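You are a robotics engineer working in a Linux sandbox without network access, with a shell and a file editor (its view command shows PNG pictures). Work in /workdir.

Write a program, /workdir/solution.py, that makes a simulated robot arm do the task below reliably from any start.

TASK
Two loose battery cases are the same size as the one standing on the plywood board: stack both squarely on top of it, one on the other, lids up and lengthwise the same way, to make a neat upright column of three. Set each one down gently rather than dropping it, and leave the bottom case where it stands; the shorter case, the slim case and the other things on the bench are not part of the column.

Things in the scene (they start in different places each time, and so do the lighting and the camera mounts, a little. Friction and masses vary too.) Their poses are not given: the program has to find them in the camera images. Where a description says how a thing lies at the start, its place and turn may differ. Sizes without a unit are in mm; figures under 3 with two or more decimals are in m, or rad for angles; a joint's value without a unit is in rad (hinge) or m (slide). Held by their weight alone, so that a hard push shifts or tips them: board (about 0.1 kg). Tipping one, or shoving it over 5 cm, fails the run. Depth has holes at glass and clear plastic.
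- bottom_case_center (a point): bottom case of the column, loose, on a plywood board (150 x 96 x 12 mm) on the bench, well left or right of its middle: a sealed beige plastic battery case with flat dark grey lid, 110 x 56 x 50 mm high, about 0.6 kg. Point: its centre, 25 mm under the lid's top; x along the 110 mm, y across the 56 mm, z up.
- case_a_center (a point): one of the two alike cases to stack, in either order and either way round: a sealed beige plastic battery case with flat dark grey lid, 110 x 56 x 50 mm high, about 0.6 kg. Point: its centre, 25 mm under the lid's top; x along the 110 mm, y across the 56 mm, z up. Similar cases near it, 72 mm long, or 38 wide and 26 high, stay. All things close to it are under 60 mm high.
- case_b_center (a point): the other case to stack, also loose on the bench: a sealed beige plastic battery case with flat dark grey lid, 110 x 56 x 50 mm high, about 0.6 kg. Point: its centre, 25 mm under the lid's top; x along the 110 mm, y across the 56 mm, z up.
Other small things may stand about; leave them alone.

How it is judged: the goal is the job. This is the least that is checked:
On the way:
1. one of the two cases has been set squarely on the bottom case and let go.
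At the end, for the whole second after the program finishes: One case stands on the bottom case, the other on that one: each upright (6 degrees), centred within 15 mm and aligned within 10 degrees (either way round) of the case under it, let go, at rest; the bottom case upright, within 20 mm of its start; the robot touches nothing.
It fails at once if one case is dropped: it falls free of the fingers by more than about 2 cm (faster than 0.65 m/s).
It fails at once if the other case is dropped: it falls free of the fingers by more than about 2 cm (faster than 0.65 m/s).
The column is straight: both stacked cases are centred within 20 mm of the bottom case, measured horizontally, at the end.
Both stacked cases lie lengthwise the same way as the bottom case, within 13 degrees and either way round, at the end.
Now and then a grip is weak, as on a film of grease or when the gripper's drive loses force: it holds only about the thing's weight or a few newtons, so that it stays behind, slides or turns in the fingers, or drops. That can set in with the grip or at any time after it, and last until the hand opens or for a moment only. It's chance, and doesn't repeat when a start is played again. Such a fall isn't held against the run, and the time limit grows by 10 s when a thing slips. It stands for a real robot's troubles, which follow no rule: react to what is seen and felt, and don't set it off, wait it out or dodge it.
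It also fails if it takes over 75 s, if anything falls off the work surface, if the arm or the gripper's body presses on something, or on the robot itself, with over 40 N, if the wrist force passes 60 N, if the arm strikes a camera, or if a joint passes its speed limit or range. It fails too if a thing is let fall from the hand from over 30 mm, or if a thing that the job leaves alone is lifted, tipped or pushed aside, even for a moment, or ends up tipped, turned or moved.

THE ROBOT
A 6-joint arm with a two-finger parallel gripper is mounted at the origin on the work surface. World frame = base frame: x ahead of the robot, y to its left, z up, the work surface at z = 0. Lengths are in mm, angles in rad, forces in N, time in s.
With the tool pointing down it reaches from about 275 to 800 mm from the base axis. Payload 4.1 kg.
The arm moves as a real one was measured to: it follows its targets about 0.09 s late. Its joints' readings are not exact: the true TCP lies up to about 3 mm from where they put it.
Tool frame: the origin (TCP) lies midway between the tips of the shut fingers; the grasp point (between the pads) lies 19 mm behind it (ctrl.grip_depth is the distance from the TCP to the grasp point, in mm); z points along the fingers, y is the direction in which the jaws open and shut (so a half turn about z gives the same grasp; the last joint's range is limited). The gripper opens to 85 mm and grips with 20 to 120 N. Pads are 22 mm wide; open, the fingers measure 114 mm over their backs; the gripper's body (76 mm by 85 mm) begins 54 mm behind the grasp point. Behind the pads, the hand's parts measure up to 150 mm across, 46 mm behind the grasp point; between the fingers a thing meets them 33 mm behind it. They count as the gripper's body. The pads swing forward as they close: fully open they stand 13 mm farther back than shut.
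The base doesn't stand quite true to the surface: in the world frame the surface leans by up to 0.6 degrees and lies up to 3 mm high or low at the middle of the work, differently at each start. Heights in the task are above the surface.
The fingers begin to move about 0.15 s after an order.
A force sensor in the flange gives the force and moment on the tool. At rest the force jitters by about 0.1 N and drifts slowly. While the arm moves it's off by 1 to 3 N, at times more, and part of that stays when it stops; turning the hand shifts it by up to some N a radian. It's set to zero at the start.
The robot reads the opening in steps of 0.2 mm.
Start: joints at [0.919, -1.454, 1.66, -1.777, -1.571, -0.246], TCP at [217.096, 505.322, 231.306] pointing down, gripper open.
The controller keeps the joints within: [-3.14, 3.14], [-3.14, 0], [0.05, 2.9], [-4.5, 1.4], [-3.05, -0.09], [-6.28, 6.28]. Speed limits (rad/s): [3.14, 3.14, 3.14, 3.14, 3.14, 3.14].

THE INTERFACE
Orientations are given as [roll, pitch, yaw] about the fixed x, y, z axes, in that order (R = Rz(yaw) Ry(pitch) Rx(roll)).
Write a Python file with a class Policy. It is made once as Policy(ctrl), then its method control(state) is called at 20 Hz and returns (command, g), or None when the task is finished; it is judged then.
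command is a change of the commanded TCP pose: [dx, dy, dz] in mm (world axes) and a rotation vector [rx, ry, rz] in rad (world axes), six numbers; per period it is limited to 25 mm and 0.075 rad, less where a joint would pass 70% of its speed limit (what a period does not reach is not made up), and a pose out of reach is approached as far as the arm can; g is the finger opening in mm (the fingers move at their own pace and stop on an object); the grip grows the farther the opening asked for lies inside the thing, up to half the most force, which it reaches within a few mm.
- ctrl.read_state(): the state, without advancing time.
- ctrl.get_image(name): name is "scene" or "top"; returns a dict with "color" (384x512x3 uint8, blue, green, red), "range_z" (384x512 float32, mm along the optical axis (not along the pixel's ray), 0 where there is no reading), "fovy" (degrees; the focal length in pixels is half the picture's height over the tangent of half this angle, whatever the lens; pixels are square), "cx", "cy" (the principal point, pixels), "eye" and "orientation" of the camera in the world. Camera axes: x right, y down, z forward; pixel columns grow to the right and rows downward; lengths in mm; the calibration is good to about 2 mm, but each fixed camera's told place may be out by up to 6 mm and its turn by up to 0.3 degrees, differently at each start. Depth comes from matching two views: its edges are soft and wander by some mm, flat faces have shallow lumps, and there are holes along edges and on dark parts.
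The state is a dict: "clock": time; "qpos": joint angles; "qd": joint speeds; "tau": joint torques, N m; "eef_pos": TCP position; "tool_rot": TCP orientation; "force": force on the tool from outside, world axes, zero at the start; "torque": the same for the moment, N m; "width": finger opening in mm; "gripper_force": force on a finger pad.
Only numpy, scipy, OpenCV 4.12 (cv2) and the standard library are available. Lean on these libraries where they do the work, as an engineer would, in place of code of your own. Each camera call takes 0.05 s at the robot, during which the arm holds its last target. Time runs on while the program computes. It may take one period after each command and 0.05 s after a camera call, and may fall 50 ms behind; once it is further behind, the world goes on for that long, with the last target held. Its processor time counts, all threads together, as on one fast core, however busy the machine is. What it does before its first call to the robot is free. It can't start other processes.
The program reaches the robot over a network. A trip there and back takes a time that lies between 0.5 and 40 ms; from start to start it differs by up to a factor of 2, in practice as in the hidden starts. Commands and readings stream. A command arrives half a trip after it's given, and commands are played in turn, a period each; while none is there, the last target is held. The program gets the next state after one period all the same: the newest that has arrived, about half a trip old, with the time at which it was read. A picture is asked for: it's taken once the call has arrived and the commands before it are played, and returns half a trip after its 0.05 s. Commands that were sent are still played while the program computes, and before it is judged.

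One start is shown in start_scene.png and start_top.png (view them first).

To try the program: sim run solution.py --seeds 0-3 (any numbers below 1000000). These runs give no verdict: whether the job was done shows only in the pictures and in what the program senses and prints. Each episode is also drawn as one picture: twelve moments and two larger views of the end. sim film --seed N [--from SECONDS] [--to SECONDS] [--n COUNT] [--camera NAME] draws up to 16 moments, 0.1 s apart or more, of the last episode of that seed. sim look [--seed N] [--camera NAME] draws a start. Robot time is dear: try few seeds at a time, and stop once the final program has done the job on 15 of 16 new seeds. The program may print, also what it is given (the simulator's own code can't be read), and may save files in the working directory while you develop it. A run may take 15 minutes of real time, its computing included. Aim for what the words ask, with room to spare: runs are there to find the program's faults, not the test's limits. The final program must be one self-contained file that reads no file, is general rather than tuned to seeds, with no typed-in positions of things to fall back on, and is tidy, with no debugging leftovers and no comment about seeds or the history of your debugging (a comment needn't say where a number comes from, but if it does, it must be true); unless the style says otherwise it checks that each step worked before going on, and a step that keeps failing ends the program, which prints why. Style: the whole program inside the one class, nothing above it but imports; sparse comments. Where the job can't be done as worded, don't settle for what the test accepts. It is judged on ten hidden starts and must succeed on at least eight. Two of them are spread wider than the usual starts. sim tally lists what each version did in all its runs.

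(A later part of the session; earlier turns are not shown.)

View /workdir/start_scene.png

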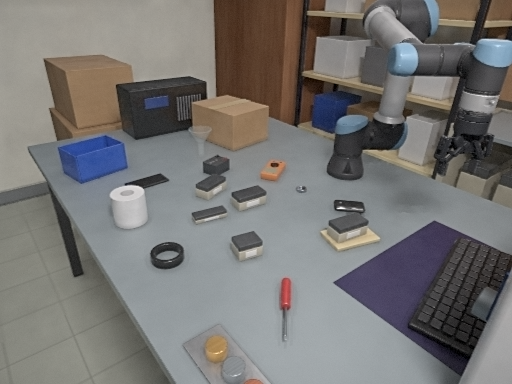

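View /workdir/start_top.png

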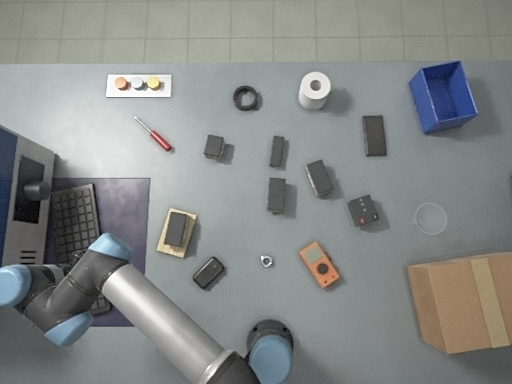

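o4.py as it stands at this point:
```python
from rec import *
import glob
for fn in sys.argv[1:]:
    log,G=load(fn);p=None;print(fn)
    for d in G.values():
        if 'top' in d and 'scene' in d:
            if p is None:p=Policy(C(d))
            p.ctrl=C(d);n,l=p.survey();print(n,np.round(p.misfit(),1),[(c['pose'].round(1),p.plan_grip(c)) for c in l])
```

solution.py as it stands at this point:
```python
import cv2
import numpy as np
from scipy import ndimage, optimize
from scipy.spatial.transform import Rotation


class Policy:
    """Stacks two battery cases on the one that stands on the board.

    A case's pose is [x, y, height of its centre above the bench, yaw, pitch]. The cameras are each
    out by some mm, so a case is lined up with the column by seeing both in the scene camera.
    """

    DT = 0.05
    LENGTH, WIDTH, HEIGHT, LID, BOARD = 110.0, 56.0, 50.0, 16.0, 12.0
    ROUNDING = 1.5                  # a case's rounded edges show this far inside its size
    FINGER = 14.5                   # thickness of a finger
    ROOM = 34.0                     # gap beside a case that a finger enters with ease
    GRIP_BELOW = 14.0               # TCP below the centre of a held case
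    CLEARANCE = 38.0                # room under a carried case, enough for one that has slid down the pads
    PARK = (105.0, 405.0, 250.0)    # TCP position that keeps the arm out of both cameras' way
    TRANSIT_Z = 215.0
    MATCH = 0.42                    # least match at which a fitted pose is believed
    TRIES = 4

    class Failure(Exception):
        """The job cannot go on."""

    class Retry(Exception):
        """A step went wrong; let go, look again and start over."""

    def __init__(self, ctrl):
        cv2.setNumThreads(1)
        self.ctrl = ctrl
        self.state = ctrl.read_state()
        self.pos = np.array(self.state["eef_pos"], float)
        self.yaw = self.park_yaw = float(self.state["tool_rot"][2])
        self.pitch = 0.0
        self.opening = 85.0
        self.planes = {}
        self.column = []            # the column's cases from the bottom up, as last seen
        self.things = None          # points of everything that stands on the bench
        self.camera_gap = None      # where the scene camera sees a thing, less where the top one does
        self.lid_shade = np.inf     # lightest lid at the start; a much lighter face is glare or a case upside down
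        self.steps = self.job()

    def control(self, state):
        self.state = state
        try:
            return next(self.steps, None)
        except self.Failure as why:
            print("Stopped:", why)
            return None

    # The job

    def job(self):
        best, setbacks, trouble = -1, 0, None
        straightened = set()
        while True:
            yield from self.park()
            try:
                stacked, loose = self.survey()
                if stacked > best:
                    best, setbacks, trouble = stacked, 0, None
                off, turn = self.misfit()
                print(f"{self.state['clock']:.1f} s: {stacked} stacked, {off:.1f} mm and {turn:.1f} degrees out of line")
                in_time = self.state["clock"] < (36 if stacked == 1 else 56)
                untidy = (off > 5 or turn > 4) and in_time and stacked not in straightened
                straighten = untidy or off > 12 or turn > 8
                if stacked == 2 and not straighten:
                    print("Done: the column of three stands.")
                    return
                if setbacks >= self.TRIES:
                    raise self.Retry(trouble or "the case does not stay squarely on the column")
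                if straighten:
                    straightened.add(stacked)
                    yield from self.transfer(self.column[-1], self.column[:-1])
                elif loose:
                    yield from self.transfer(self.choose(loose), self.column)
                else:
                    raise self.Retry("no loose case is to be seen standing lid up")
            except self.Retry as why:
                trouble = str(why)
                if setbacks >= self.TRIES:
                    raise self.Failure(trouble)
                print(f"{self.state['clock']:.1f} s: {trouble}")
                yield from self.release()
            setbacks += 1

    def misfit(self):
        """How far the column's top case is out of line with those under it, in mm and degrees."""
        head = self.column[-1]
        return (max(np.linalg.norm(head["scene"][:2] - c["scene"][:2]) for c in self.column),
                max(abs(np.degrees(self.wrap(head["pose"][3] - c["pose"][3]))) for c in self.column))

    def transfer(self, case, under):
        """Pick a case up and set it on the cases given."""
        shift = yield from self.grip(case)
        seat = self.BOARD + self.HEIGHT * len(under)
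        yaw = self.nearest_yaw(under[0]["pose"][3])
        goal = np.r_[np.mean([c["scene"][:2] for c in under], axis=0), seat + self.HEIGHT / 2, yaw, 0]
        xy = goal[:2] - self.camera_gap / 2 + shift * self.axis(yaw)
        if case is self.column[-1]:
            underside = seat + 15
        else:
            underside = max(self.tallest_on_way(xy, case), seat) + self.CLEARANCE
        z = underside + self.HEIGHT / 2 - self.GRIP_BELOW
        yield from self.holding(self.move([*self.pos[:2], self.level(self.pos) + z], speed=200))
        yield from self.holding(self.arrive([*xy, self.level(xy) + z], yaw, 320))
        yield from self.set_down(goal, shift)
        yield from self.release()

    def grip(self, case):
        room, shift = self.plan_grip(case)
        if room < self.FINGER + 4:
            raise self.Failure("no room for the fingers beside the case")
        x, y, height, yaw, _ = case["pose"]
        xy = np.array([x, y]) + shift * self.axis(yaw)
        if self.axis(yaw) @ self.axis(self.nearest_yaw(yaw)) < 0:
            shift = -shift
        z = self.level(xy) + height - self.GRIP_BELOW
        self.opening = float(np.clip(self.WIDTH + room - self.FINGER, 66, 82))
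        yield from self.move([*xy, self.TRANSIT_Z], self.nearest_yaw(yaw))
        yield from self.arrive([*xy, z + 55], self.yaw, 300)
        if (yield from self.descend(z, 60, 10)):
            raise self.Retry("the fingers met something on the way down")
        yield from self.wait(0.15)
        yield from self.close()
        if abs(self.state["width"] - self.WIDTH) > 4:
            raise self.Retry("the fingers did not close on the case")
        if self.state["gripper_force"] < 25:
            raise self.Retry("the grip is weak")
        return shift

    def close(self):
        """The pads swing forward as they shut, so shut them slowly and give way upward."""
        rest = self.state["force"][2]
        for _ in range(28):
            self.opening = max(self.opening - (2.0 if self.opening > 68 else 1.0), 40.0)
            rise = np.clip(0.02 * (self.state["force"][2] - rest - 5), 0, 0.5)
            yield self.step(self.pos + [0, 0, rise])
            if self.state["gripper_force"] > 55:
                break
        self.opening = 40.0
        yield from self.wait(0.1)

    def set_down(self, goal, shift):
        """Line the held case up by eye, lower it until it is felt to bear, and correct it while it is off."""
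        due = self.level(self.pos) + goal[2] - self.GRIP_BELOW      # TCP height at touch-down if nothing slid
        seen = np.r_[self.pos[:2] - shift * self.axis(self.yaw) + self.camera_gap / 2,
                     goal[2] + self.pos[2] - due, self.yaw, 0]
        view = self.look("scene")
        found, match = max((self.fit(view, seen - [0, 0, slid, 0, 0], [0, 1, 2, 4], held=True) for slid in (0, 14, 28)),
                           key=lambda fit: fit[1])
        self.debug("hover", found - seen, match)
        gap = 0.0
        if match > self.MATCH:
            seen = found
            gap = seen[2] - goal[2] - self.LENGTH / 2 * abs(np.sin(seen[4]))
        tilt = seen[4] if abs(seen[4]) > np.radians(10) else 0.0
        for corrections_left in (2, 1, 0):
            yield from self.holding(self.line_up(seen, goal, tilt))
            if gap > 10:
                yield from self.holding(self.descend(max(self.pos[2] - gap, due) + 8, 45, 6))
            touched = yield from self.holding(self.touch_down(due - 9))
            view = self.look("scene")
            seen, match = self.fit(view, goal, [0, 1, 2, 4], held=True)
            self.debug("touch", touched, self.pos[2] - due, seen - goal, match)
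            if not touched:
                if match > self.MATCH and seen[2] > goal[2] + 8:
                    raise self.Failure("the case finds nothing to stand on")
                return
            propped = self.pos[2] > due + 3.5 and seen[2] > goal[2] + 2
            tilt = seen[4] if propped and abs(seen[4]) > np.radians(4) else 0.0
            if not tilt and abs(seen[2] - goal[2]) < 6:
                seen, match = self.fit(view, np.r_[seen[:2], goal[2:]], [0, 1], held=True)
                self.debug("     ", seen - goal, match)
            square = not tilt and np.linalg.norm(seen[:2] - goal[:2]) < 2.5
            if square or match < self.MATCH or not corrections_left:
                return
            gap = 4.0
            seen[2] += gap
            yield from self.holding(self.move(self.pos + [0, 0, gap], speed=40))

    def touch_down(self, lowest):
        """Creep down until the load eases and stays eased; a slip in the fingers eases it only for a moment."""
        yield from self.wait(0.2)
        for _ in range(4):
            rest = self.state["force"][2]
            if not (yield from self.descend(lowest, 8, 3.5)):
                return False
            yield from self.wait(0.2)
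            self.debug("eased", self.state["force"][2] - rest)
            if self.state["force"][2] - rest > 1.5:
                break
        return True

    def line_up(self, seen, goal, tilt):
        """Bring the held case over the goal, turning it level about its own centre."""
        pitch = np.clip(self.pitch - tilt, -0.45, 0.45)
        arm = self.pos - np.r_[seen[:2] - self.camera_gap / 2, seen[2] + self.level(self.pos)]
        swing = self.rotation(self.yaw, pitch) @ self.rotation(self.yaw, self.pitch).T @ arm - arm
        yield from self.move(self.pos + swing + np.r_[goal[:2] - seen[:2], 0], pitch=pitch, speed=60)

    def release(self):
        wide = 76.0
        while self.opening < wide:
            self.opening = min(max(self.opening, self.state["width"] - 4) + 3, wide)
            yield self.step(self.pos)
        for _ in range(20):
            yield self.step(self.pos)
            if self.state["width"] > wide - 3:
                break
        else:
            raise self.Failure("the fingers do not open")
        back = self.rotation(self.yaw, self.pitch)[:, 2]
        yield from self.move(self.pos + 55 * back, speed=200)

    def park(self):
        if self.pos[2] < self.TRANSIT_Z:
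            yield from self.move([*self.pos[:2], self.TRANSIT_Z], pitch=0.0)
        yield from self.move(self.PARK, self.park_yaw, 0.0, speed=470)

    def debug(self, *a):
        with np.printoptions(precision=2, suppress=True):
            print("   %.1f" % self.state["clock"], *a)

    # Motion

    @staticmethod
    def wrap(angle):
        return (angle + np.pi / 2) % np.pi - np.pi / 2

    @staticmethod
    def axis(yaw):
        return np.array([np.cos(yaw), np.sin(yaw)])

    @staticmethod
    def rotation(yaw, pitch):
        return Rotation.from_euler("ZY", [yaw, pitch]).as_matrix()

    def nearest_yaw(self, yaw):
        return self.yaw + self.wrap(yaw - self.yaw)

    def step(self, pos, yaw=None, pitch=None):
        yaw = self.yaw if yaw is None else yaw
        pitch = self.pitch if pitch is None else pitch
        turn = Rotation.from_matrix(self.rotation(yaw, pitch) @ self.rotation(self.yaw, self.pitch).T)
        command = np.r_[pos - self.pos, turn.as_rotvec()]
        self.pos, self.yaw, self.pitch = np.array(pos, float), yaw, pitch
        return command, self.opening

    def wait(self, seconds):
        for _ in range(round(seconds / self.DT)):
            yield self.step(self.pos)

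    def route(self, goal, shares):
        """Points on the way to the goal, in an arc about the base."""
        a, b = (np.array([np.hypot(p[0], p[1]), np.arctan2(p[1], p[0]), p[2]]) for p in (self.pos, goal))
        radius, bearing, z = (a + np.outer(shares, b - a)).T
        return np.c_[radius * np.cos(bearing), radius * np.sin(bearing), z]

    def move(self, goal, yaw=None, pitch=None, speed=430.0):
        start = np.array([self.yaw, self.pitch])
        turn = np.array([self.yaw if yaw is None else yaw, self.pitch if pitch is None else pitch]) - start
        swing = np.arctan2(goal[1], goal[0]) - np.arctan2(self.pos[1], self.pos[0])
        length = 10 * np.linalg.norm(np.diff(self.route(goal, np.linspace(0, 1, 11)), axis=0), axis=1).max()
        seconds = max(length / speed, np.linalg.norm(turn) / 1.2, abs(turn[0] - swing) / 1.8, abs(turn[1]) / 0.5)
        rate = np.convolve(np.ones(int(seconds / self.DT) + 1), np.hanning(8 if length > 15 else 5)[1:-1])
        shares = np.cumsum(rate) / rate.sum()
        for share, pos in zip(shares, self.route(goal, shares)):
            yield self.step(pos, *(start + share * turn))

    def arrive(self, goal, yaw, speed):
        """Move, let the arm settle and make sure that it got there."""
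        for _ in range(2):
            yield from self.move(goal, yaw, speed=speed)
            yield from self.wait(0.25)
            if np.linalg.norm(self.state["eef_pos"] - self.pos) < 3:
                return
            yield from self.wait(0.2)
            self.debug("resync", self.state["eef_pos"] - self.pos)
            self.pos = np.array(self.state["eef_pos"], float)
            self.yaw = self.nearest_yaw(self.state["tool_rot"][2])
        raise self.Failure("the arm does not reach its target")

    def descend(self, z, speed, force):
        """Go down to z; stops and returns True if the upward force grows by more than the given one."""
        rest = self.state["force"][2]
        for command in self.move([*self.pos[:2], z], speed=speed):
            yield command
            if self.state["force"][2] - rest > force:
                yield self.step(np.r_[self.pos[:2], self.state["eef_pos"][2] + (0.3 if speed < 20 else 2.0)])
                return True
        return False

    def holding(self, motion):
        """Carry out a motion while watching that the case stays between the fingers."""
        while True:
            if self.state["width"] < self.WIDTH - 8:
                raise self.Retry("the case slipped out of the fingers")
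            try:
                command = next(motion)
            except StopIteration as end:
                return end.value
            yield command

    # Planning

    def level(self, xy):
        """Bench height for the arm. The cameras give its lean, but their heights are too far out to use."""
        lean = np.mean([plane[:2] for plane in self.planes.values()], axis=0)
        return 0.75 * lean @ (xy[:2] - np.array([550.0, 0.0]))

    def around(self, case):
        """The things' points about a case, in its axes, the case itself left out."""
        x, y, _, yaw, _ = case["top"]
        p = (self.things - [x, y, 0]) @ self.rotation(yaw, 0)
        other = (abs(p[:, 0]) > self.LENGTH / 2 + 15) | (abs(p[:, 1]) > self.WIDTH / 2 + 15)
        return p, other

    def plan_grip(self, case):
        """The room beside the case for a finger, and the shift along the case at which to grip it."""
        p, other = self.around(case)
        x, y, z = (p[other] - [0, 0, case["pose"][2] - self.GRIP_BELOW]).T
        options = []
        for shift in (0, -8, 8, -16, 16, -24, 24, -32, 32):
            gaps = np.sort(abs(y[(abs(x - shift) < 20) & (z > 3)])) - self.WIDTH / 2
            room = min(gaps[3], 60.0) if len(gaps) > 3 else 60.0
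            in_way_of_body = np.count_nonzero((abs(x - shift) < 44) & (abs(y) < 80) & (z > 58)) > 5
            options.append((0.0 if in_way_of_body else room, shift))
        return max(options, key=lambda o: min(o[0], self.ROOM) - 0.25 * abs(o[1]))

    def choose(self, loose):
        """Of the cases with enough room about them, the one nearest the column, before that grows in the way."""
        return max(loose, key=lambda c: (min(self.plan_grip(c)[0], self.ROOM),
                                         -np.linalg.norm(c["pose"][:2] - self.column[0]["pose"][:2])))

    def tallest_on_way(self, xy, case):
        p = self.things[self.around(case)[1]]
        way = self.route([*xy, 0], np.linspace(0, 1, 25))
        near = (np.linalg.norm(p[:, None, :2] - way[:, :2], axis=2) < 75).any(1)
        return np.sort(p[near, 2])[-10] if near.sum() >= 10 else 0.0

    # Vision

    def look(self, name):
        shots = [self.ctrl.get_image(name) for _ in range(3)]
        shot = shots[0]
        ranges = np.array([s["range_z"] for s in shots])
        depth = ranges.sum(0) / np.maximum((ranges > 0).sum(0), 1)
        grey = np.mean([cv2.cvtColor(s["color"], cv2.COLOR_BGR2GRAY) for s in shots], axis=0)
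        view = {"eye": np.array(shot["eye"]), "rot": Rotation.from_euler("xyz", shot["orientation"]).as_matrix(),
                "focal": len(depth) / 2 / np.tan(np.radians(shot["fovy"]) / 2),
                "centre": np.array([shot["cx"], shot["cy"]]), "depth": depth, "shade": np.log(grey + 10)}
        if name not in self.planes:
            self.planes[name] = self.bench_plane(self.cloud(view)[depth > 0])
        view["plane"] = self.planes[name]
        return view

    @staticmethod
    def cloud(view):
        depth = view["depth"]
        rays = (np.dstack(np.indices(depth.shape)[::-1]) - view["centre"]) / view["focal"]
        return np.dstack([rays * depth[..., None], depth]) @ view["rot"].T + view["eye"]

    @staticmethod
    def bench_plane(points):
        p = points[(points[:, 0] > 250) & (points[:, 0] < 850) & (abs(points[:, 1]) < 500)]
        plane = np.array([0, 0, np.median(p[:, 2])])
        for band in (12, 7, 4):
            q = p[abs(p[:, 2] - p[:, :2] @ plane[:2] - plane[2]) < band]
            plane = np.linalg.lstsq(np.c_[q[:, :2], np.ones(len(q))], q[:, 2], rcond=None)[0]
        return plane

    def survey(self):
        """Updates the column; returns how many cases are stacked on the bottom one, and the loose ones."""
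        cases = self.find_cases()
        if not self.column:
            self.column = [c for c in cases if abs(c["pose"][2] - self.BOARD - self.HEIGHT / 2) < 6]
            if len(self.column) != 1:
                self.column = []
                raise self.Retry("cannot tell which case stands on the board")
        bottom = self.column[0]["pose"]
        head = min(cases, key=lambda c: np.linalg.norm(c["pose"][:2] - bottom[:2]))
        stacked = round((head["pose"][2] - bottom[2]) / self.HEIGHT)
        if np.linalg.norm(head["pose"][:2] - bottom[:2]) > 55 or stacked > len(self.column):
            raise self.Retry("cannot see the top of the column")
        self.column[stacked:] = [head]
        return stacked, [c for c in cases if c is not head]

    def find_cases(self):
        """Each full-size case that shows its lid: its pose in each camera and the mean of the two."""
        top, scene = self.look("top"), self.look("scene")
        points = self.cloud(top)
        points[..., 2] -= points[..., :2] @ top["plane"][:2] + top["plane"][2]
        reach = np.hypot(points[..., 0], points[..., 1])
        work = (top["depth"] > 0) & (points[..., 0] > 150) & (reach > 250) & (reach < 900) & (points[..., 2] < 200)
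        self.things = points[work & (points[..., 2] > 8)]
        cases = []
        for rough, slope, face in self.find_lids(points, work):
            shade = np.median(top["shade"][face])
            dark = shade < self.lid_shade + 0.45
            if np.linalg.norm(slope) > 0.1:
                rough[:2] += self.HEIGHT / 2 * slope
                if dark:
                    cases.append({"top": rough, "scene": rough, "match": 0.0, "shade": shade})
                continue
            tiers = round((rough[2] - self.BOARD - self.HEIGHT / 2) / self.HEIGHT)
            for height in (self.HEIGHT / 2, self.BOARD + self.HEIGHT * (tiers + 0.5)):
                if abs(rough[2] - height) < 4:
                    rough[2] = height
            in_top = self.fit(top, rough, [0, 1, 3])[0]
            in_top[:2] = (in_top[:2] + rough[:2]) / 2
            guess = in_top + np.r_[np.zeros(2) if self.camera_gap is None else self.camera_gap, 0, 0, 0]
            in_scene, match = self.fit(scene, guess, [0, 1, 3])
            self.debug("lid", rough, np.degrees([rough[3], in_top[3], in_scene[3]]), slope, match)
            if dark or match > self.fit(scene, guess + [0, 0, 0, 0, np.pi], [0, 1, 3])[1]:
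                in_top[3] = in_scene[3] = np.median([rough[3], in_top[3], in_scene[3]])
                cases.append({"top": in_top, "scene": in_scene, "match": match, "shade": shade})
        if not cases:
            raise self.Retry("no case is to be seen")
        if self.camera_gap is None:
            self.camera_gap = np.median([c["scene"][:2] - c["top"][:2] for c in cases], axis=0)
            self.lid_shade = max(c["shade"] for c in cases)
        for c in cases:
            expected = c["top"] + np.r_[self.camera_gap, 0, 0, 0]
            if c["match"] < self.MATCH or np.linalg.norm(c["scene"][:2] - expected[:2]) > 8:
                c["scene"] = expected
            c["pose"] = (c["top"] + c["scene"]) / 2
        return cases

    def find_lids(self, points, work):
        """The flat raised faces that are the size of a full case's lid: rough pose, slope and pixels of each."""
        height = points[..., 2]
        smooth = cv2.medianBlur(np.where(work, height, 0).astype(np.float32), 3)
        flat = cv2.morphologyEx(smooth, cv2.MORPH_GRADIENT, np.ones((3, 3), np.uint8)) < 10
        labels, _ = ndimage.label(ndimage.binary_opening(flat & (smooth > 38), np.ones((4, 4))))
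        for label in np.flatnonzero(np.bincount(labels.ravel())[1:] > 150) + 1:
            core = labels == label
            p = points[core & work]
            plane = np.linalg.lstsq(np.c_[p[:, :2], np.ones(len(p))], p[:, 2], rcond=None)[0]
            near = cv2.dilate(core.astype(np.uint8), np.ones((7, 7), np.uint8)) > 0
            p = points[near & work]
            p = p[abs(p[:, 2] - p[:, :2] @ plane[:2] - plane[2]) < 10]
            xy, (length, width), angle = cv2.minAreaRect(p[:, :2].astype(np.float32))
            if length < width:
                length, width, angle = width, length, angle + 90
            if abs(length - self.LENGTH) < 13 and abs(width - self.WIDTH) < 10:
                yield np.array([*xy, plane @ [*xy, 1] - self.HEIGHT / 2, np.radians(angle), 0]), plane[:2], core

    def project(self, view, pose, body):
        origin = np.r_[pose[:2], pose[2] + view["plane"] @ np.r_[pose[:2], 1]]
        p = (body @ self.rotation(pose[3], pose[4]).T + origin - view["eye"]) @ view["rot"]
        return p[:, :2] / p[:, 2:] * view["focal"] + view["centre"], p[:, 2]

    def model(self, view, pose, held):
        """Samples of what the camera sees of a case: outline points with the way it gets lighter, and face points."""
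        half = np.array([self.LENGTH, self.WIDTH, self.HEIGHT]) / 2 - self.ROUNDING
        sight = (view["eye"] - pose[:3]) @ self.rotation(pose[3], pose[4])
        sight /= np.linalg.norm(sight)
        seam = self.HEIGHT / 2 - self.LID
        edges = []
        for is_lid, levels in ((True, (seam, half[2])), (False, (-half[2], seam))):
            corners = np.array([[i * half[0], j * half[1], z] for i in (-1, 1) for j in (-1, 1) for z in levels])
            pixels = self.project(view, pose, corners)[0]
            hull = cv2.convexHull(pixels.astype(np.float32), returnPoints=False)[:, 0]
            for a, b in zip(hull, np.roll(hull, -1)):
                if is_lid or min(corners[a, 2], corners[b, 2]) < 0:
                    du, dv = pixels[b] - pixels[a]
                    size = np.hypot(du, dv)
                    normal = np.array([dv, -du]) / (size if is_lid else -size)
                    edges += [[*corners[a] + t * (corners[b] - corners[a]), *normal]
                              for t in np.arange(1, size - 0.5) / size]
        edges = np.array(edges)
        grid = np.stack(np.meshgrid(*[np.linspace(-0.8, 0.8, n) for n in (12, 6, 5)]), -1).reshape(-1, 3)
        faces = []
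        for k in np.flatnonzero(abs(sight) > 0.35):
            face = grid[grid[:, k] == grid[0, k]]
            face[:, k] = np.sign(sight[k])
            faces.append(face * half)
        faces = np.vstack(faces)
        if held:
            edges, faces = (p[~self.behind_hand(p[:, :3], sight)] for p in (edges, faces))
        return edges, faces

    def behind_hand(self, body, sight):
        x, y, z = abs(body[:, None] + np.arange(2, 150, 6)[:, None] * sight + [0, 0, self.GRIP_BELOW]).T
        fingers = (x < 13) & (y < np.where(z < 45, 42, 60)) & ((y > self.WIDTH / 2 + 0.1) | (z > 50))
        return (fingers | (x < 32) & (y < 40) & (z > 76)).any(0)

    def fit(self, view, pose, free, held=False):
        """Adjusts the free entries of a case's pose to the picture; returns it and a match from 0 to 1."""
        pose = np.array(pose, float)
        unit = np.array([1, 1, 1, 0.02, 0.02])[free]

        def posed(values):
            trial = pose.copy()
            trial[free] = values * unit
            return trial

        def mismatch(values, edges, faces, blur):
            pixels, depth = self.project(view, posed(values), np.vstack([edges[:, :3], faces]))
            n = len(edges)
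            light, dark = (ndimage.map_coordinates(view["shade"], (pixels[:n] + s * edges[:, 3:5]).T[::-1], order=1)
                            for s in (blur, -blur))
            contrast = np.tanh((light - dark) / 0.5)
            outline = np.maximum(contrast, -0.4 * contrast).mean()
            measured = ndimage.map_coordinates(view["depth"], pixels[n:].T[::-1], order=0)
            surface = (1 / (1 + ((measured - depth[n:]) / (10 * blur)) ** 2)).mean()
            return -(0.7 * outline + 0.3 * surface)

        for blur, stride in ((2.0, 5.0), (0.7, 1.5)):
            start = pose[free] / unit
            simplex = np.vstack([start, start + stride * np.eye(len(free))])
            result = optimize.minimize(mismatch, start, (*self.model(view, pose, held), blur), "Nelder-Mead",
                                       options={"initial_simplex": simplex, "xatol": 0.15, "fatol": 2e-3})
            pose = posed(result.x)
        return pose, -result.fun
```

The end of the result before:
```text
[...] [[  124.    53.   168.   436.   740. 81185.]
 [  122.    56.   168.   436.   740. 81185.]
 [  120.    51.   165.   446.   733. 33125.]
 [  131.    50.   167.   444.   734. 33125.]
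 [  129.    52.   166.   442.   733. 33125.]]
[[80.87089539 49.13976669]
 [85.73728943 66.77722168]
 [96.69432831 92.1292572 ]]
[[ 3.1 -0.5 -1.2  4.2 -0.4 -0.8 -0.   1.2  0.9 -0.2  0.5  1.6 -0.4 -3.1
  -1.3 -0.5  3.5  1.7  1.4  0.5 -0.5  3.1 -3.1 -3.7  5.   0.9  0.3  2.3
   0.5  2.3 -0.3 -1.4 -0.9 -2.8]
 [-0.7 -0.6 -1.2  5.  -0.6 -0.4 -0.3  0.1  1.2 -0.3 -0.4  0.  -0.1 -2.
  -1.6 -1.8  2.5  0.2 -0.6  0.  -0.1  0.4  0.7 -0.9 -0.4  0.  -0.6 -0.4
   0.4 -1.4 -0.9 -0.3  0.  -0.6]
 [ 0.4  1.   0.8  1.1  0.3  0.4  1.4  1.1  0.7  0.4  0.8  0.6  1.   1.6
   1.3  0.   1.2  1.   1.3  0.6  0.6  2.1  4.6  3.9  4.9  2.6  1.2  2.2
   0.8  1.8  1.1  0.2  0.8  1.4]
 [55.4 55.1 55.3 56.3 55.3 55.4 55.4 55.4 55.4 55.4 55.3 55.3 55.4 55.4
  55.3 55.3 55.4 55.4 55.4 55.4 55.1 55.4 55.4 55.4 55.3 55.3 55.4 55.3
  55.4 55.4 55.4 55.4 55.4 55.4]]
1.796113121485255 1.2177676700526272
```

```bash
cd /workdir; python3 - <<'E'
import re
s=open('solution.py').read()
def rep(a,b):
    global s
    assert s.count(a)==1,a
    s=s.replace(a,b)
rep("np.ones((7, 7), np.uint8)","np.ones((5, 5), np.uint8)")
rep("if abs(length - self.LENGTH) < 13 and abs(width - self.WIDTH) < 10:","if abs(length - self.LENGTH) < 14 and abs(width - self.WIDTH) < 12 and length - width > 35:")
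rep("np.linalg.norm(slope) > 0.1:","np.linalg.norm(slope) > 0.13:")
rep('''            shade = np.median(top["shade"][face])
''','''            if rough[2] > 80 and not self.over_bottom(rough):
                continue
            shade = np.median(top["shade"][face])
''')
rep('''        if np.linalg.norm(head["pose"][:2] - bottom[:2]) > 55 or stacked > len(self.column):''','''        if not self.over_bottom(head["pose"]) or not 0 <= stacked <= len(self.column):''')
rep("    def find_cases(self):",'''    def over_bottom(self, pose):
        return bool(self.column) and np.linalg.norm(pose[:2] - self.column[0]["pose"][:2]) < self.LENGTH / 2

    def find_cases(self):''')
rep('raise self.Failure("no room for','raise self.Retry("no room for')
rep("self.opening = 85.0","self.opening = self.wide = 85.0")
rep("self.opening = float(np.clip","self.opening = self.wide = float(np.clip")
rep("wide = 76.0","wide = min(self.wide, 76.0)")
rep('''    def debug(self, *a):
        with np.printoptions(precision=2, suppress=True):
            print("   %.1f" % self.state["clock"], *a)

''','')
s=re.sub(r'^ *self\.debug\(.*\n','',s,flags=re.M)
rep('''        found, match = max((self.fit(view, seen - [0, 0, slid, 0, 0], [0, 1, 2, 4], held=True) for slid in (0, 14, 28)),
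                           key=lambda fit: fit[1])
''','''        fits = [self.fit(view, seen - [0, 0, slid, 0, 0], [0, 1, 2, 4], held=True) for slid in (0, 14, 28)]
        found, match = max(fits, key=lambda fit: fit[1])
''')
rep('''print(f"{self.state['clock']:.1f} s: {stacked} stacked, {off:.1f} mm and {turn:.1f} degrees out of line")''','''self.report(f"{stacked} stacked, {off:.1f} mm and {turn:.1f} degrees out of line")''')
rep('''print(f"{self.state['clock']:.1f} s: {trouble}")''','self.report(trouble)')
rep('print("Done: the column of three stands.")','self.report("done, the column of three stands")')
rep('print("Stopped:", why)','self.report(f"stopped: {why}")')
rep("    # The job\n",'''    def report(self, text):
        print(f"{self.state['clock']:.1f} s: {text}")

    # The job
''')
rep("    def grip(self, case):\n",'    def grip(self, case):\n        """Take hold of a case; returns how far along the tool\'s x axis from its centre."""\n')
rep('"""Take hold of a case; returns how far along the tool\'s x axis from its centre."""','"""Take hold of a case; returns the TCP\'s shift along it from its centre."""')
rep('''"""The things' points about a case, in its axes, the case itself left out."""''','''"""The things' points in a case's axes, and which of them are not the case itself."""''')
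rep('''"""Samples of what the camera sees of a case: outline points with the way it gets lighter, and face points."""''','''"""What the camera sees of a case: outline points, each with the way it gets lighter, and face points."""''')
open('solution.py','w').write(s)
E
awk 'length>120' solution.py; python3 o4.py data/r14148* old/r13905* | cut -c1-170; cat solution.py
```

```text
data/r14148_113221.pkl
0 [0. 0.] [(array([ 626.8, -284.8,   25. ,    0.9,    0. ]), (60.0, 0)), (array([555.1,  50.4,  25. ,   2.6,   0. ]), (60.0, 0))]
0 [0. 0.] [(array([ 624.3, -282.9,   25. ,    0.9,    0. ]), (60.0, 0)), (array([556.3,  49.6,  25. ,   2.6,   0. ]), (60.0, 0))]
0 [0. 0.] [(array([ 621.8, -280.2,   25. ,    0.9,    0. ]), (60.0, 0)), (array([556.3,  49.5,  25. ,   2.6,   0. ]), (60.0, 0))]
0 [0. 0.] [(array([556. ,  50.1,  25. ,   2.6,   0. ]), (60.0, 0)), (array([ 5.016e+02, -2.456e+02,  3.100e+01,  4.000e-01,  0.000e+00]), (np.float64(32.31614540153207), 
1 [2.1 0. ] [(array([ 4.995e+02, -2.415e+02,  3.130e+01,  4.000e-01,  0.000e+00]), (60.0, 24))]
1 [1.4 0.2] [(array([ 4.998e+02, -2.439e+02,  3.170e+01,  4.000e-01,  0.000e+00]), (60.0, 24))]
1 [2.1 0.1] [(array([ 4.996e+02, -2.449e+02,  3.120e+01,  4.000e-01,  0.000e+00]), (60.0, 24))]
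1 [1.9 0. ] []
1 [1.8 0.2] [(array([ 5.001e+02, -2.425e+02,  3.100e+01,  4.000e-01,  0.000e+00]), (60.0, 24))]
data/r14148_64000.pkl
0 [0. 0.] [(array([622.9, 108.8,  25. ,   3.1,   0. ]), (np.float64(49.60505213638743), 0)), (array([507. , -97.4,  25. ,   3.1,   0. ]), (60.0, 0))]
0 [0. 0.] [(array([622.8, 109. ,  25. ,   3.1,   0. ]), (np.float64(48.87400370322524), 0)), (array([5.052e+02, 1.224e+02, 2.500e+01, 1.000e-01, 0.000e+00]), (60.0, 0))]
1 [1.  1.3] [(array([623.6, 109.3,  25. ,   3.1,   0. ]), (np.float64(49.07294121659248), 0))]
1 [1.3 1.2] [(array([4.754e+02, 2.740e+02, 2.500e+01, 1.000e-01, 0.000e+00]), (60.0, 32))]
2 [2.1 5.8] []
2 [1.1 0.7] []
old/r13905_23588.pkl
0 [0. 0.] [(array([603. , 113.2,  25. ,   1.8,   0. ]), (60.0, 0)), (array([496.2, -28.6,  25. ,   0.7,   0. ]), (60.0, 0))]
1 [2.3 0.3] [(array([496.1, -28.6,  25. ,   0.7,   0. ]), (60.0, 0))]
2 [1.8 0.7] []
old/r13905_33125.pkl
0 [0. 0.] [(array([668.5, -41.5,  25. ,   3. ,   0. ]), (np.float64(45.43539479336505), 0)), (array([654.1,  87.6,  25. ,   1.6,   0. ]), (60.0, 0))]
1 [2.8 0.5] [(array([668.4, -41.4,  25. ,   3. ,   0. ]), (60.0, 0))]
2 [2.7 1.6] []
old/r13905_59775.pkl
0 [0. 0.] [(array([606.6, 175.9,  25. ,   1.3,   0. ]), (60.0, 0)), (array([496.6, -63. ,  25. ,   1.4,   0. ]), (60.0, 0))]
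1 [2.2 1.4] [(array([496.6, -63.7,  25. ,   1.4,   0. ]), (60.0, 0))]
2 [3.4 1.5] []
old/r13905_81185.pkl
0 [0. 0.] [(array([ 580.8, -102.8,   25. ,    3.1,    0. ]), (np.float64(41.01283726772051), 0)), (array([420.4, -62.8,  25. ,   1.6,   0. ]), (60.0, 0))]
1 [2.2 0.8] [(array([ 580.7, -102.7,   25. ,    3.1,    0. ]), (np.float64(40.73000313369185), 0))]
2 [1.5 0.5] []
import cv2
import numpy as np
from scipy import ndimage, optimize
from scipy.spatial.transform import Rotation


class Policy:
    """Stacks two battery cases on the one that stands on the board.

    A case's pose is [x, y, height of its centre above the bench, yaw, pitch]. The cameras are each
    out by some mm, so a case is lined up with the column by seeing both in the scene camera.
    """

    DT = 0.05
    LENGTH, WIDTH, HEIGHT, LID, BOARD = 110.0, 56.0, 50.0, 16.0, 12.0
    ROUNDING = 1.5                  # a case's rounded edges show this far inside its size
    FINGER = 14.5                   # thickness of a finger
    ROOM = 34.0                     # gap beside a case that a finger enters with ease
    GRIP_BELOW = 14.0               # TCP below the centre of a held case
    CLEARANCE = 38.0                # room under a carried case, enough for one that has slid down the pads
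    PARK = (105.0, 405.0, 250.0)    # TCP position that keeps the arm out of both cameras' way
    TRANSIT_Z = 215.0
    MATCH = 0.42                    # least match at which a fitted pose is believed
    TRIES = 4

    class Failure(Exception):
        """The job cannot go on."""

    class Retry(Exception):
        """A step went wrong; let go, look again and start over."""

    def __init__(self, ctrl):
        cv2.setNumThreads(1)
        self.ctrl = ctrl
        self.state = ctrl.read_state()
        self.pos = np.array(self.state["eef_pos"], float)
        self.yaw = self.park_yaw = float(self.state["tool_rot"][2])
        self.pitch = 0.0
        self.opening = self.wide = 85.0
        self.planes = {}
        self.column = []            # the column's cases from the bottom up, as last seen
        self.things = None          # points of everything that stands on the bench
        self.camera_gap = None      # where the scene camera sees a thing, less where the top one does
        self.lid_shade = np.inf     # lightest lid at the start; a much lighter face is glare or a case upside down
        self.steps = self.job()

    def control(self, state):
        self.state = state
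        try:
            return next(self.steps, None)
        except self.Failure as why:
            self.report(f"stopped: {why}")
            return None

    def report(self, text):
        print(f"{self.state['clock']:.1f} s: {text}")

    # The job

    def job(self):
        best, setbacks, trouble = -1, 0, None
        straightened = set()
        while True:
            yield from self.park()
            try:
                stacked, loose = self.survey()
                if stacked > best:
                    best, setbacks, trouble = stacked, 0, None
                off, turn = self.misfit()
                self.report(f"{stacked} stacked, {off:.1f} mm and {turn:.1f} degrees out of line")
                in_time = self.state["clock"] < (36 if stacked == 1 else 56)
                untidy = (off > 5 or turn > 4) and in_time and stacked not in straightened
                straighten = untidy or off > 12 or turn > 8
                if stacked == 2 and not straighten:
                    self.report("done, the column of three stands")
                    return
                if setbacks >= self.TRIES:
                    raise self.Retry(trouble or "the case does not stay squarely on the column")
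                if straighten:
                    straightened.add(stacked)
                    yield from self.transfer(self.column[-1], self.column[:-1])
                elif loose:
                    yield from self.transfer(self.choose(loose), self.column)
                else:
                    raise self.Retry("no loose case is to be seen standing lid up")
            except self.Retry as why:
                trouble = str(why)
                if setbacks >= self.TRIES:
                    raise self.Failure(trouble)
                self.report(trouble)
                yield from self.release()
            setbacks += 1

    def misfit(self):
        """How far the column's top case is out of line with those under it, in mm and degrees."""
        head = self.column[-1]
        return (max(np.linalg.norm(head["scene"][:2] - c["scene"][:2]) for c in self.column),
                max(abs(np.degrees(self.wrap(head["pose"][3] - c["pose"][3]))) for c in self.column))

    def transfer(self, case, under):
        """Pick a case up and set it on the cases given."""
        shift = yield from self.grip(case)
        seat = self.BOARD + self.HEIGHT * len(under)
        yaw = self.nearest_yaw(under[0]["pose"][3])
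        goal = np.r_[np.mean([c["scene"][:2] for c in under], axis=0), seat + self.HEIGHT / 2, yaw, 0]
        xy = goal[:2] - self.camera_gap / 2 + shift * self.axis(yaw)
        if case is self.column[-1]:
            underside = seat + 15
        else:
            underside = max(self.tallest_on_way(xy, case), seat) + self.CLEARANCE
        z = underside + self.HEIGHT / 2 - self.GRIP_BELOW
        yield from self.holding(self.move([*self.pos[:2], self.level(self.pos) + z], speed=200))
        yield from self.holding(self.arrive([*xy, self.level(xy) + z], yaw, 320))
        yield from self.set_down(goal, shift)
        yield from self.release()

    def grip(self, case):
        """Take hold of a case; returns the TCP's shift along it from its centre."""
        room, shift = self.plan_grip(case)
        if room < self.FINGER + 4:
            raise self.Retry("no room for the fingers beside the case")
        x, y, height, yaw, _ = case["pose"]
        xy = np.array([x, y]) + shift * self.axis(yaw)
        if self.axis(yaw) @ self.axis(self.nearest_yaw(yaw)) < 0:
            shift = -shift
        z = self.level(xy) + height - self.GRIP_BELOW
        self.opening = self.wide = float(np.clip(self.WIDTH + room - self.FINGER, 66, 82))
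        yield from self.move([*xy, self.TRANSIT_Z], self.nearest_yaw(yaw))
        yield from self.arrive([*xy, z + 55], self.yaw, 300)
        if (yield from self.descend(z, 60, 10)):
            raise self.Retry("the fingers met something on the way down")
        yield from self.wait(0.15)
        yield from self.close()
        if abs(self.state["width"] - self.WIDTH) > 4:
            raise self.Retry("the fingers did not close on the case")
        if self.state["gripper_force"] < 25:
            raise self.Retry("the grip is weak")
        return shift

    def close(self):
        """The pads swing forward as they shut, so shut them slowly and give way upward."""
        rest = self.state["force"][2]
        for _ in range(28):
            self.opening = max(self.opening - (2.0 if self.opening > 68 else 1.0), 40.0)
            rise = np.clip(0.02 * (self.state["force"][2] - rest - 5), 0, 0.5)
            yield self.step(self.pos + [0, 0, rise])
            if self.state["gripper_force"] > 55:
                break
        self.opening = 40.0
        yield from self.wait(0.1)

    def set_down(self, goal, shift):
        """Line the held case up by eye, lower it until it is felt to bear, and correct it while it is off."""
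        due = self.level(self.pos) + goal[2] - self.GRIP_BELOW      # TCP height at touch-down if nothing slid
        seen = np.r_[self.pos[:2] - shift * self.axis(self.yaw) + self.camera_gap / 2,
                     goal[2] + self.pos[2] - due, self.yaw, 0]
        view = self.look("scene")
        fits = [self.fit(view, seen - [0, 0, slid, 0, 0], [0, 1, 2, 4], held=True) for slid in (0, 14, 28)]
        found, match = max(fits, key=lambda fit: fit[1])
        gap = 0.0
        if match > self.MATCH:
            seen = found
            gap = seen[2] - goal[2] - self.LENGTH / 2 * abs(np.sin(seen[4]))
        tilt = seen[4] if abs(seen[4]) > np.radians(10) else 0.0
        for corrections_left in (2, 1, 0):
            yield from self.holding(self.line_up(seen, goal, tilt))
            if gap > 10:
                yield from self.holding(self.descend(max(self.pos[2] - gap, due) + 8, 45, 6))
            touched = yield from self.holding(self.touch_down(due - 9))
            view = self.look("scene")
            seen, match = self.fit(view, goal, [0, 1, 2, 4], held=True)
            if not touched:
                if match > self.MATCH and seen[2] > goal[2] + 8:
                    raise self.Failure("the case finds nothing to stand on")
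                return
            propped = self.pos[2] > due + 3.5 and seen[2] > goal[2] + 2
            tilt = seen[4] if propped and abs(seen[4]) > np.radians(4) else 0.0
            if not tilt and abs(seen[2] - goal[2]) < 6:
                seen, match = self.fit(view, np.r_[seen[:2], goal[2:]], [0, 1], held=True)
            square = not tilt and np.linalg.norm(seen[:2] - goal[:2]) < 2.5
            if square or match < self.MATCH or not corrections_left:
                return
            gap = 4.0
            seen[2] += gap
            yield from self.holding(self.move(self.pos + [0, 0, gap], speed=40))

    def touch_down(self, lowest):
        """Creep down until the load eases and stays eased; a slip in the fingers eases it only for a moment."""
        yield from self.wait(0.2)
        for _ in range(4):
            rest = self.state["force"][2]
            if not (yield from self.descend(lowest, 8, 3.5)):
                return False
            yield from self.wait(0.2)
            if self.state["force"][2] - rest > 1.5:
                break
        return True

    def line_up(self, seen, goal, tilt):
        """Bring the held case over the goal, turning it level about its own centre."""
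        pitch = np.clip(self.pitch - tilt, -0.45, 0.45)
        arm = self.pos - np.r_[seen[:2] - self.camera_gap / 2, seen[2] + self.level(self.pos)]
        swing = self.rotation(self.yaw, pitch) @ self.rotation(self.yaw, self.pitch).T @ arm - arm
        yield from self.move(self.pos + swing + np.r_[goal[:2] - seen[:2], 0], pitch=pitch, speed=60)

    def release(self):
        wide = min(self.wide, 76.0)
        while self.opening < wide:
            self.opening = min(max(self.opening, self.state["width"] - 4) + 3, wide)
            yield self.step(self.pos)
        for _ in range(20):
            yield self.step(self.pos)
            if self.state["width"] > wide - 3:
                break
        else:
            raise self.Failure("the fingers do not open")
        back = self.rotation(self.yaw, self.pitch)[:, 2]
        yield from self.move(self.pos + 55 * back, speed=200)

    def park(self):
        if self.pos[2] < self.TRANSIT_Z:
            yield from self.move([*self.pos[:2], self.TRANSIT_Z], pitch=0.0)
        yield from self.move(self.PARK, self.park_yaw, 0.0, speed=470)

    # Motion

    @staticmethod
    def wrap(angle):
        return (angle + np.pi / 2) % np.pi - np.pi / 2

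    @staticmethod
    def axis(yaw):
        return np.array([np.cos(yaw), np.sin(yaw)])

    @staticmethod
    def rotation(yaw, pitch):
        return Rotation.from_euler("ZY", [yaw, pitch]).as_matrix()

    def nearest_yaw(self, yaw):
        return self.yaw + self.wrap(yaw - self.yaw)

    def step(self, pos, yaw=None, pitch=None):
        yaw = self.yaw if yaw is None else yaw
        pitch = self.pitch if pitch is None else pitch
        turn = Rotation.from_matrix(self.rotation(yaw, pitch) @ self.rotation(self.yaw, self.pitch).T)
        command = np.r_[pos - self.pos, turn.as_rotvec()]
        self.pos, self.yaw, self.pitch = np.array(pos, float), yaw, pitch
        return command, self.opening

    def wait(self, seconds):
        for _ in range(round(seconds / self.DT)):
            yield self.step(self.pos)

    def route(self, goal, shares):
        """Points on the way to the goal, in an arc about the base."""
        a, b = (np.array([np.hypot(p[0], p[1]), np.arctan2(p[1], p[0]), p[2]]) for p in (self.pos, goal))
        radius, bearing, z = (a + np.outer(shares, b - a)).T
        return np.c_[radius * np.cos(bearing), radius * np.sin(bearing), z]

    def move(self, goal, yaw=None, pitch=None, speed=430.0):
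        start = np.array([self.yaw, self.pitch])
        turn = np.array([self.yaw if yaw is None else yaw, self.pitch if pitch is None else pitch]) - start
        swing = np.arctan2(goal[1], goal[0]) - np.arctan2(self.pos[1], self.pos[0])
        length = 10 * np.linalg.norm(np.diff(self.route(goal, np.linspace(0, 1, 11)), axis=0), axis=1).max()
        seconds = max(length / speed, np.linalg.norm(turn) / 1.2, abs(turn[0] - swing) / 1.8, abs(turn[1]) / 0.5)
        rate = np.convolve(np.ones(int(seconds / self.DT) + 1), np.hanning(8 if length > 15 else 5)[1:-1])
        shares = np.cumsum(rate) / rate.sum()
        for share, pos in zip(shares, self.route(goal, shares)):
            yield self.step(pos, *(start + share * turn))

    def arrive(self, goal, yaw, speed):
        """Move, let the arm settle and make sure that it got there."""
        for _ in range(2):
            yield from self.move(goal, yaw, speed=speed)
            yield from self.wait(0.25)
            if np.linalg.norm(self.state["eef_pos"] - self.pos) < 3:
                return
            yield from self.wait(0.2)
            self.pos = np.array(self.state["eef_pos"], float)
            self.yaw = self.nearest_yaw(self.state["tool_rot"][2])
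        raise self.Failure("the arm does not reach its target")

    def descend(self, z, speed, force):
        """Go down to z; stops and returns True if the upward force grows by more than the given one."""
        rest = self.state["force"][2]
        for command in self.move([*self.pos[:2], z], speed=speed):
            yield command
            if self.state["force"][2] - rest > force:
                yield self.step(np.r_[self.pos[:2], self.state["eef_pos"][2] + (0.3 if speed < 20 else 2.0)])
                return True
        return False

    def holding(self, motion):
        """Carry out a motion while watching that the case stays between the fingers."""
        while True:
            if self.state["width"] < self.WIDTH - 8:
                raise self.Retry("the case slipped out of the fingers")
            try:
                command = next(motion)
            except StopIteration as end:
                return end.value
            yield command

    # Planning

    def level(self, xy):
        """Bench height for the arm. The cameras give its lean, but their heights are too far out to use."""
        lean = np.mean([plane[:2] for plane in self.planes.values()], axis=0)
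        return 0.75 * lean @ (xy[:2] - np.array([550.0, 0.0]))

    def around(self, case):
        """The things' points in a case's axes, and which of them are not the case itself."""
        x, y, _, yaw, _ = case["top"]
        p = (self.things - [x, y, 0]) @ self.rotation(yaw, 0)
        other = (abs(p[:, 0]) > self.LENGTH / 2 + 15) | (abs(p[:, 1]) > self.WIDTH / 2 + 15)
        return p, other

    def plan_grip(self, case):
        """The room beside the case for a finger, and the shift along the case at which to grip it."""
        p, other = self.around(case)
        x, y, z = (p[other] - [0, 0, case["pose"][2] - self.GRIP_BELOW]).T
        options = []
        for shift in (0, -8, 8, -16, 16, -24, 24, -32, 32):
            gaps = np.sort(abs(y[(abs(x - shift) < 20) & (z > 3)])) - self.WIDTH / 2
            room = min(gaps[3], 60.0) if len(gaps) > 3 else 60.0
            in_way_of_body = np.count_nonzero((abs(x - shift) < 44) & (abs(y) < 80) & (z > 58)) > 5
            options.append((0.0 if in_way_of_body else room, shift))
        return max(options, key=lambda o: min(o[0], self.ROOM) - 0.25 * abs(o[1]))

    def choose(self, loose):
        """Of the cases with enough room about them, the one nearest the column, before that grows in the way."""
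        return max(loose, key=lambda c: (min(self.plan_grip(c)[0], self.ROOM),
                                         -np.linalg.norm(c["pose"][:2] - self.column[0]["pose"][:2])))

    def tallest_on_way(self, xy, case):
        p = self.things[self.around(case)[1]]
        way = self.route([*xy, 0], np.linspace(0, 1, 25))
        near = (np.linalg.norm(p[:, None, :2] - way[:, :2], axis=2) < 75).any(1)
        return np.sort(p[near, 2])[-10] if near.sum() >= 10 else 0.0

    # Vision

    def look(self, name):
        shots = [self.ctrl.get_image(name) for _ in range(3)]
        shot = shots[0]
        ranges = np.array([s["range_z"] for s in shots])
        depth = ranges.sum(0) / np.maximum((ranges > 0).sum(0), 1)
        grey = np.mean([cv2.cvtColor(s["color"], cv2.COLOR_BGR2GRAY) for s in shots], axis=0)
        view = {"eye": np.array(shot["eye"]), "rot": Rotation.from_euler("xyz", shot["orientation"]).as_matrix(),
                "focal": len(depth) / 2 / np.tan(np.radians(shot["fovy"]) / 2),
                "centre": np.array([shot["cx"], shot["cy"]]), "depth": depth, "shade": np.log(grey + 10)}
        if name not in self.planes:
            self.planes[name] = self.bench_plane(self.cloud(view)[depth > 0])
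        view["plane"] = self.planes[name]
        return view

    @staticmethod
    def cloud(view):
        depth = view["depth"]
        rays = (np.dstack(np.indices(depth.shape)[::-1]) - view["centre"]) / view["focal"]
        return np.dstack([rays * depth[..., None], depth]) @ view["rot"].T + view["eye"]

    @staticmethod
    def bench_plane(points):
        p = points[(points[:, 0] > 250) & (points[:, 0] < 850) & (abs(points[:, 1]) < 500)]
        plane = np.array([0, 0, np.median(p[:, 2])])
        for band in (12, 7, 4):
            q = p[abs(p[:, 2] - p[:, :2] @ plane[:2] - plane[2]) < band]
            plane = np.linalg.lstsq(np.c_[q[:, :2], np.ones(len(q))], q[:, 2], rcond=None)[0]
        return plane

    def survey(self):
        """Updates the column; returns how many cases are stacked on the bottom one, and the loose ones."""
        cases = self.find_cases()
        if not self.column:
            self.column = [c for c in cases if abs(c["pose"][2] - self.BOARD - self.HEIGHT / 2) < 6]
            if len(self.column) != 1:
                self.column = []
                raise self.Retry("cannot tell which case stands on the board")
        bottom = self.column[0]["pose"]
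        head = min(cases, key=lambda c: np.linalg.norm(c["pose"][:2] - bottom[:2]))
        stacked = round((head["pose"][2] - bottom[2]) / self.HEIGHT)
        if not self.over_bottom(head["pose"]) or not 0 <= stacked <= len(self.column):
            raise self.Retry("cannot see the top of the column")
        self.column[stacked:] = [head]
        return stacked, [c for c in cases if c is not head]

    def over_bottom(self, pose):
        return bool(self.column) and np.linalg.norm(pose[:2] - self.column[0]["pose"][:2]) < self.LENGTH / 2

    def find_cases(self):
        """Each full-size case that shows its lid: its pose in each camera and the mean of the two."""
        top, scene = self.look("top"), self.look("scene")
        points = self.cloud(top)
        points[..., 2] -= points[..., :2] @ top["plane"][:2] + top["plane"][2]
        reach = np.hypot(points[..., 0], points[..., 1])
        work = (top["depth"] > 0) & (points[..., 0] > 150) & (reach > 250) & (reach < 900) & (points[..., 2] < 200)
        self.things = points[work & (points[..., 2] > 8)]
        cases = []
        for rough, slope, face in self.find_lids(points, work):
            if rough[2] > 80 and not self.over_bottom(rough):
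                continue
            shade = np.median(top["shade"][face])
            dark = shade < self.lid_shade + 0.45
            if np.linalg.norm(slope) > 0.13:
                rough[:2] += self.HEIGHT / 2 * slope
                if dark:
                    cases.append({"top": rough, "scene": rough, "match": 0.0, "shade": shade})
                continue
            tiers = round((rough[2] - self.BOARD - self.HEIGHT / 2) / self.HEIGHT)
            for height in (self.HEIGHT / 2, self.BOARD + self.HEIGHT * (tiers + 0.5)):
                if abs(rough[2] - height) < 4:
                    rough[2] = height
            in_top = self.fit(top, rough, [0, 1, 3])[0]
            in_top[:2] = (in_top[:2] + rough[:2]) / 2
            guess = in_top + np.r_[np.zeros(2) if self.camera_gap is None else self.camera_gap, 0, 0, 0]
            in_scene, match = self.fit(scene, guess, [0, 1, 3])
            if dark or match > self.fit(scene, guess + [0, 0, 0, 0, np.pi], [0, 1, 3])[1]:
                in_top[3] = in_scene[3] = np.median([rough[3], in_top[3], in_scene[3]])
                cases.append({"top": in_top, "scene": in_scene, "match": match, "shade": shade})
        if not cases:
            raise self.Retry("no case is to be seen")
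        if self.camera_gap is None:
            self.camera_gap = np.median([c["scene"][:2] - c["top"][:2] for c in cases], axis=0)
            self.lid_shade = max(c["shade"] for c in cases)
        for c in cases:
            expected = c["top"] + np.r_[self.camera_gap, 0, 0, 0]
            if c["match"] < self.MATCH or np.linalg.norm(c["scene"][:2] - expected[:2]) > 8:
                c["scene"] = expected
            c["pose"] = (c["top"] + c["scene"]) / 2
        return cases

    def find_lids(self, points, work):
        """The flat raised faces that are the size of a full case's lid: rough pose, slope and pixels of each."""
        height = points[..., 2]
        smooth = cv2.medianBlur(np.where(work, height, 0).astype(np.float32), 3)
        flat = cv2.morphologyEx(smooth, cv2.MORPH_GRADIENT, np.ones((3, 3), np.uint8)) < 10
        labels, _ = ndimage.label(ndimage.binary_opening(flat & (smooth > 38), np.ones((4, 4))))
        for label in np.flatnonzero(np.bincount(labels.ravel())[1:] > 150) + 1:
            core = labels == label
            p = points[core & work]
            plane = np.linalg.lstsq(np.c_[p[:, :2], np.ones(len(p))], p[:, 2], rcond=None)[0]
            near = cv2.dilate(core.astype(np.uint8), np.ones((5, 5), np.uint8)) > 0
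            p = points[near & work]
            p = p[abs(p[:, 2] - p[:, :2] @ plane[:2] - plane[2]) < 10]
            xy, (length, width), angle = cv2.minAreaRect(p[:, :2].astype(np.float32))
            if length < width:
                length, width, angle = width, length, angle + 90
            if abs(length - self.LENGTH) < 14 and abs(width - self.WIDTH) < 12 and length - width > 35:
                yield np.array([*xy, plane @ [*xy, 1] - self.HEIGHT / 2, np.radians(angle), 0]), plane[:2], core

    def project(self, view, pose, body):
        origin = np.r_[pose[:2], pose[2] + view["plane"] @ np.r_[pose[:2], 1]]
        p = (body @ self.rotation(pose[3], pose[4]).T + origin - view["eye"]) @ view["rot"]
        return p[:, :2] / p[:, 2:] * view["focal"] + view["centre"], p[:, 2]

    def model(self, view, pose, held):
        """What the camera sees of a case: outline points, each with the way it gets lighter, and face points."""
        half = np.array([self.LENGTH, self.WIDTH, self.HEIGHT]) / 2 - self.ROUNDING
        sight = (view["eye"] - pose[:3]) @ self.rotation(pose[3], pose[4])
        sight /= np.linalg.norm(sight)
        seam = self.HEIGHT / 2 - self.LID
        edges = []
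        for is_lid, levels in ((True, (seam, half[2])), (False, (-half[2], seam))):
            corners = np.array([[i * half[0], j * half[1], z] for i in (-1, 1) for j in (-1, 1) for z in levels])
            pixels = self.project(view, pose, corners)[0]
            hull = cv2.convexHull(pixels.astype(np.float32), returnPoints=False)[:, 0]
            for a, b in zip(hull, np.roll(hull, -1)):
                if is_lid or min(corners[a, 2], corners[b, 2]) < 0:
                    du, dv = pixels[b] - pixels[a]
                    size = np.hypot(du, dv)
                    normal = np.array([dv, -du]) / (size if is_lid else -size)
                    edges += [[*corners[a] + t * (corners[b] - corners[a]), *normal]
                              for t in np.arange(1, size - 0.5) / size]
        edges = np.array(edges)
        grid = np.stack(np.meshgrid(*[np.linspace(-0.8, 0.8, n) for n in (12, 6, 5)]), -1).reshape(-1, 3)
        faces = []
        for k in np.flatnonzero(abs(sight) > 0.35):
            face = grid[grid[:, k] == grid[0, k]]
            face[:, k] = np.sign(sight[k])
            faces.append(face * half)
        faces = np.vstack(faces)
        if held:
            edges, faces = (p[~self.behind_hand(p[:, :3], sight)] for p in (edges, faces))
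        return edges, faces

    def behind_hand(self, body, sight):
        x, y, z = abs(body[:, None] + np.arange(2, 150, 6)[:, None] * sight + [0, 0, self.GRIP_BELOW]).T
        fingers = (x < 13) & (y < np.where(z < 45, 42, 60)) & ((y > self.WIDTH / 2 + 0.1) | (z > 50))
        return (fingers | (x < 32) & (y < 40) & (z > 76)).any(0)

    def fit(self, view, pose, free, held=False):
        """Adjusts the free entries of a case's pose to the picture; returns it and a match from 0 to 1."""
        pose = np.array(pose, float)
        unit = np.array([1, 1, 1, 0.02, 0.02])[free]

        def posed(values):
            trial = pose.copy()
            trial[free] = values * unit
            return trial

        def mismatch(values, edges, faces, blur):
            pixels, depth = self.project(view, posed(values), np.vstack([edges[:, :3], faces]))
            n = len(edges)
            light, dark = (ndimage.map_coordinates(view["shade"], (pixels[:n] + s * edges[:, 3:5]).T[::-1], order=1)
                            for s in (blur, -blur))
            contrast = np.tanh((light - dark) / 0.5)
            outline = np.maximum(contrast, -0.4 * contrast).mean()
            measured = ndimage.map_coordinates(view["depth"], pixels[n:].T[::-1], order=0)
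            surface = (1 / (1 + ((measured - depth[n:]) / (10 * blur)) ** 2)).mean()
            return -(0.7 * outline + 0.3 * surface)

        for blur, stride in ((2.0, 5.0), (0.7, 1.5)):
            start = pose[free] / unit
            simplex = np.vstack([start, start + stride * np.eye(len(free))])
            result = optimize.minimize(mismatch, start, (*self.model(view, pose, held), blur), "Nelder-Mead",
                                       options={"initial_simplex": simplex, "xatol": 0.15, "fatol": 2e-3})
            pose = posed(result.x)
        return pose, -result.fun
```

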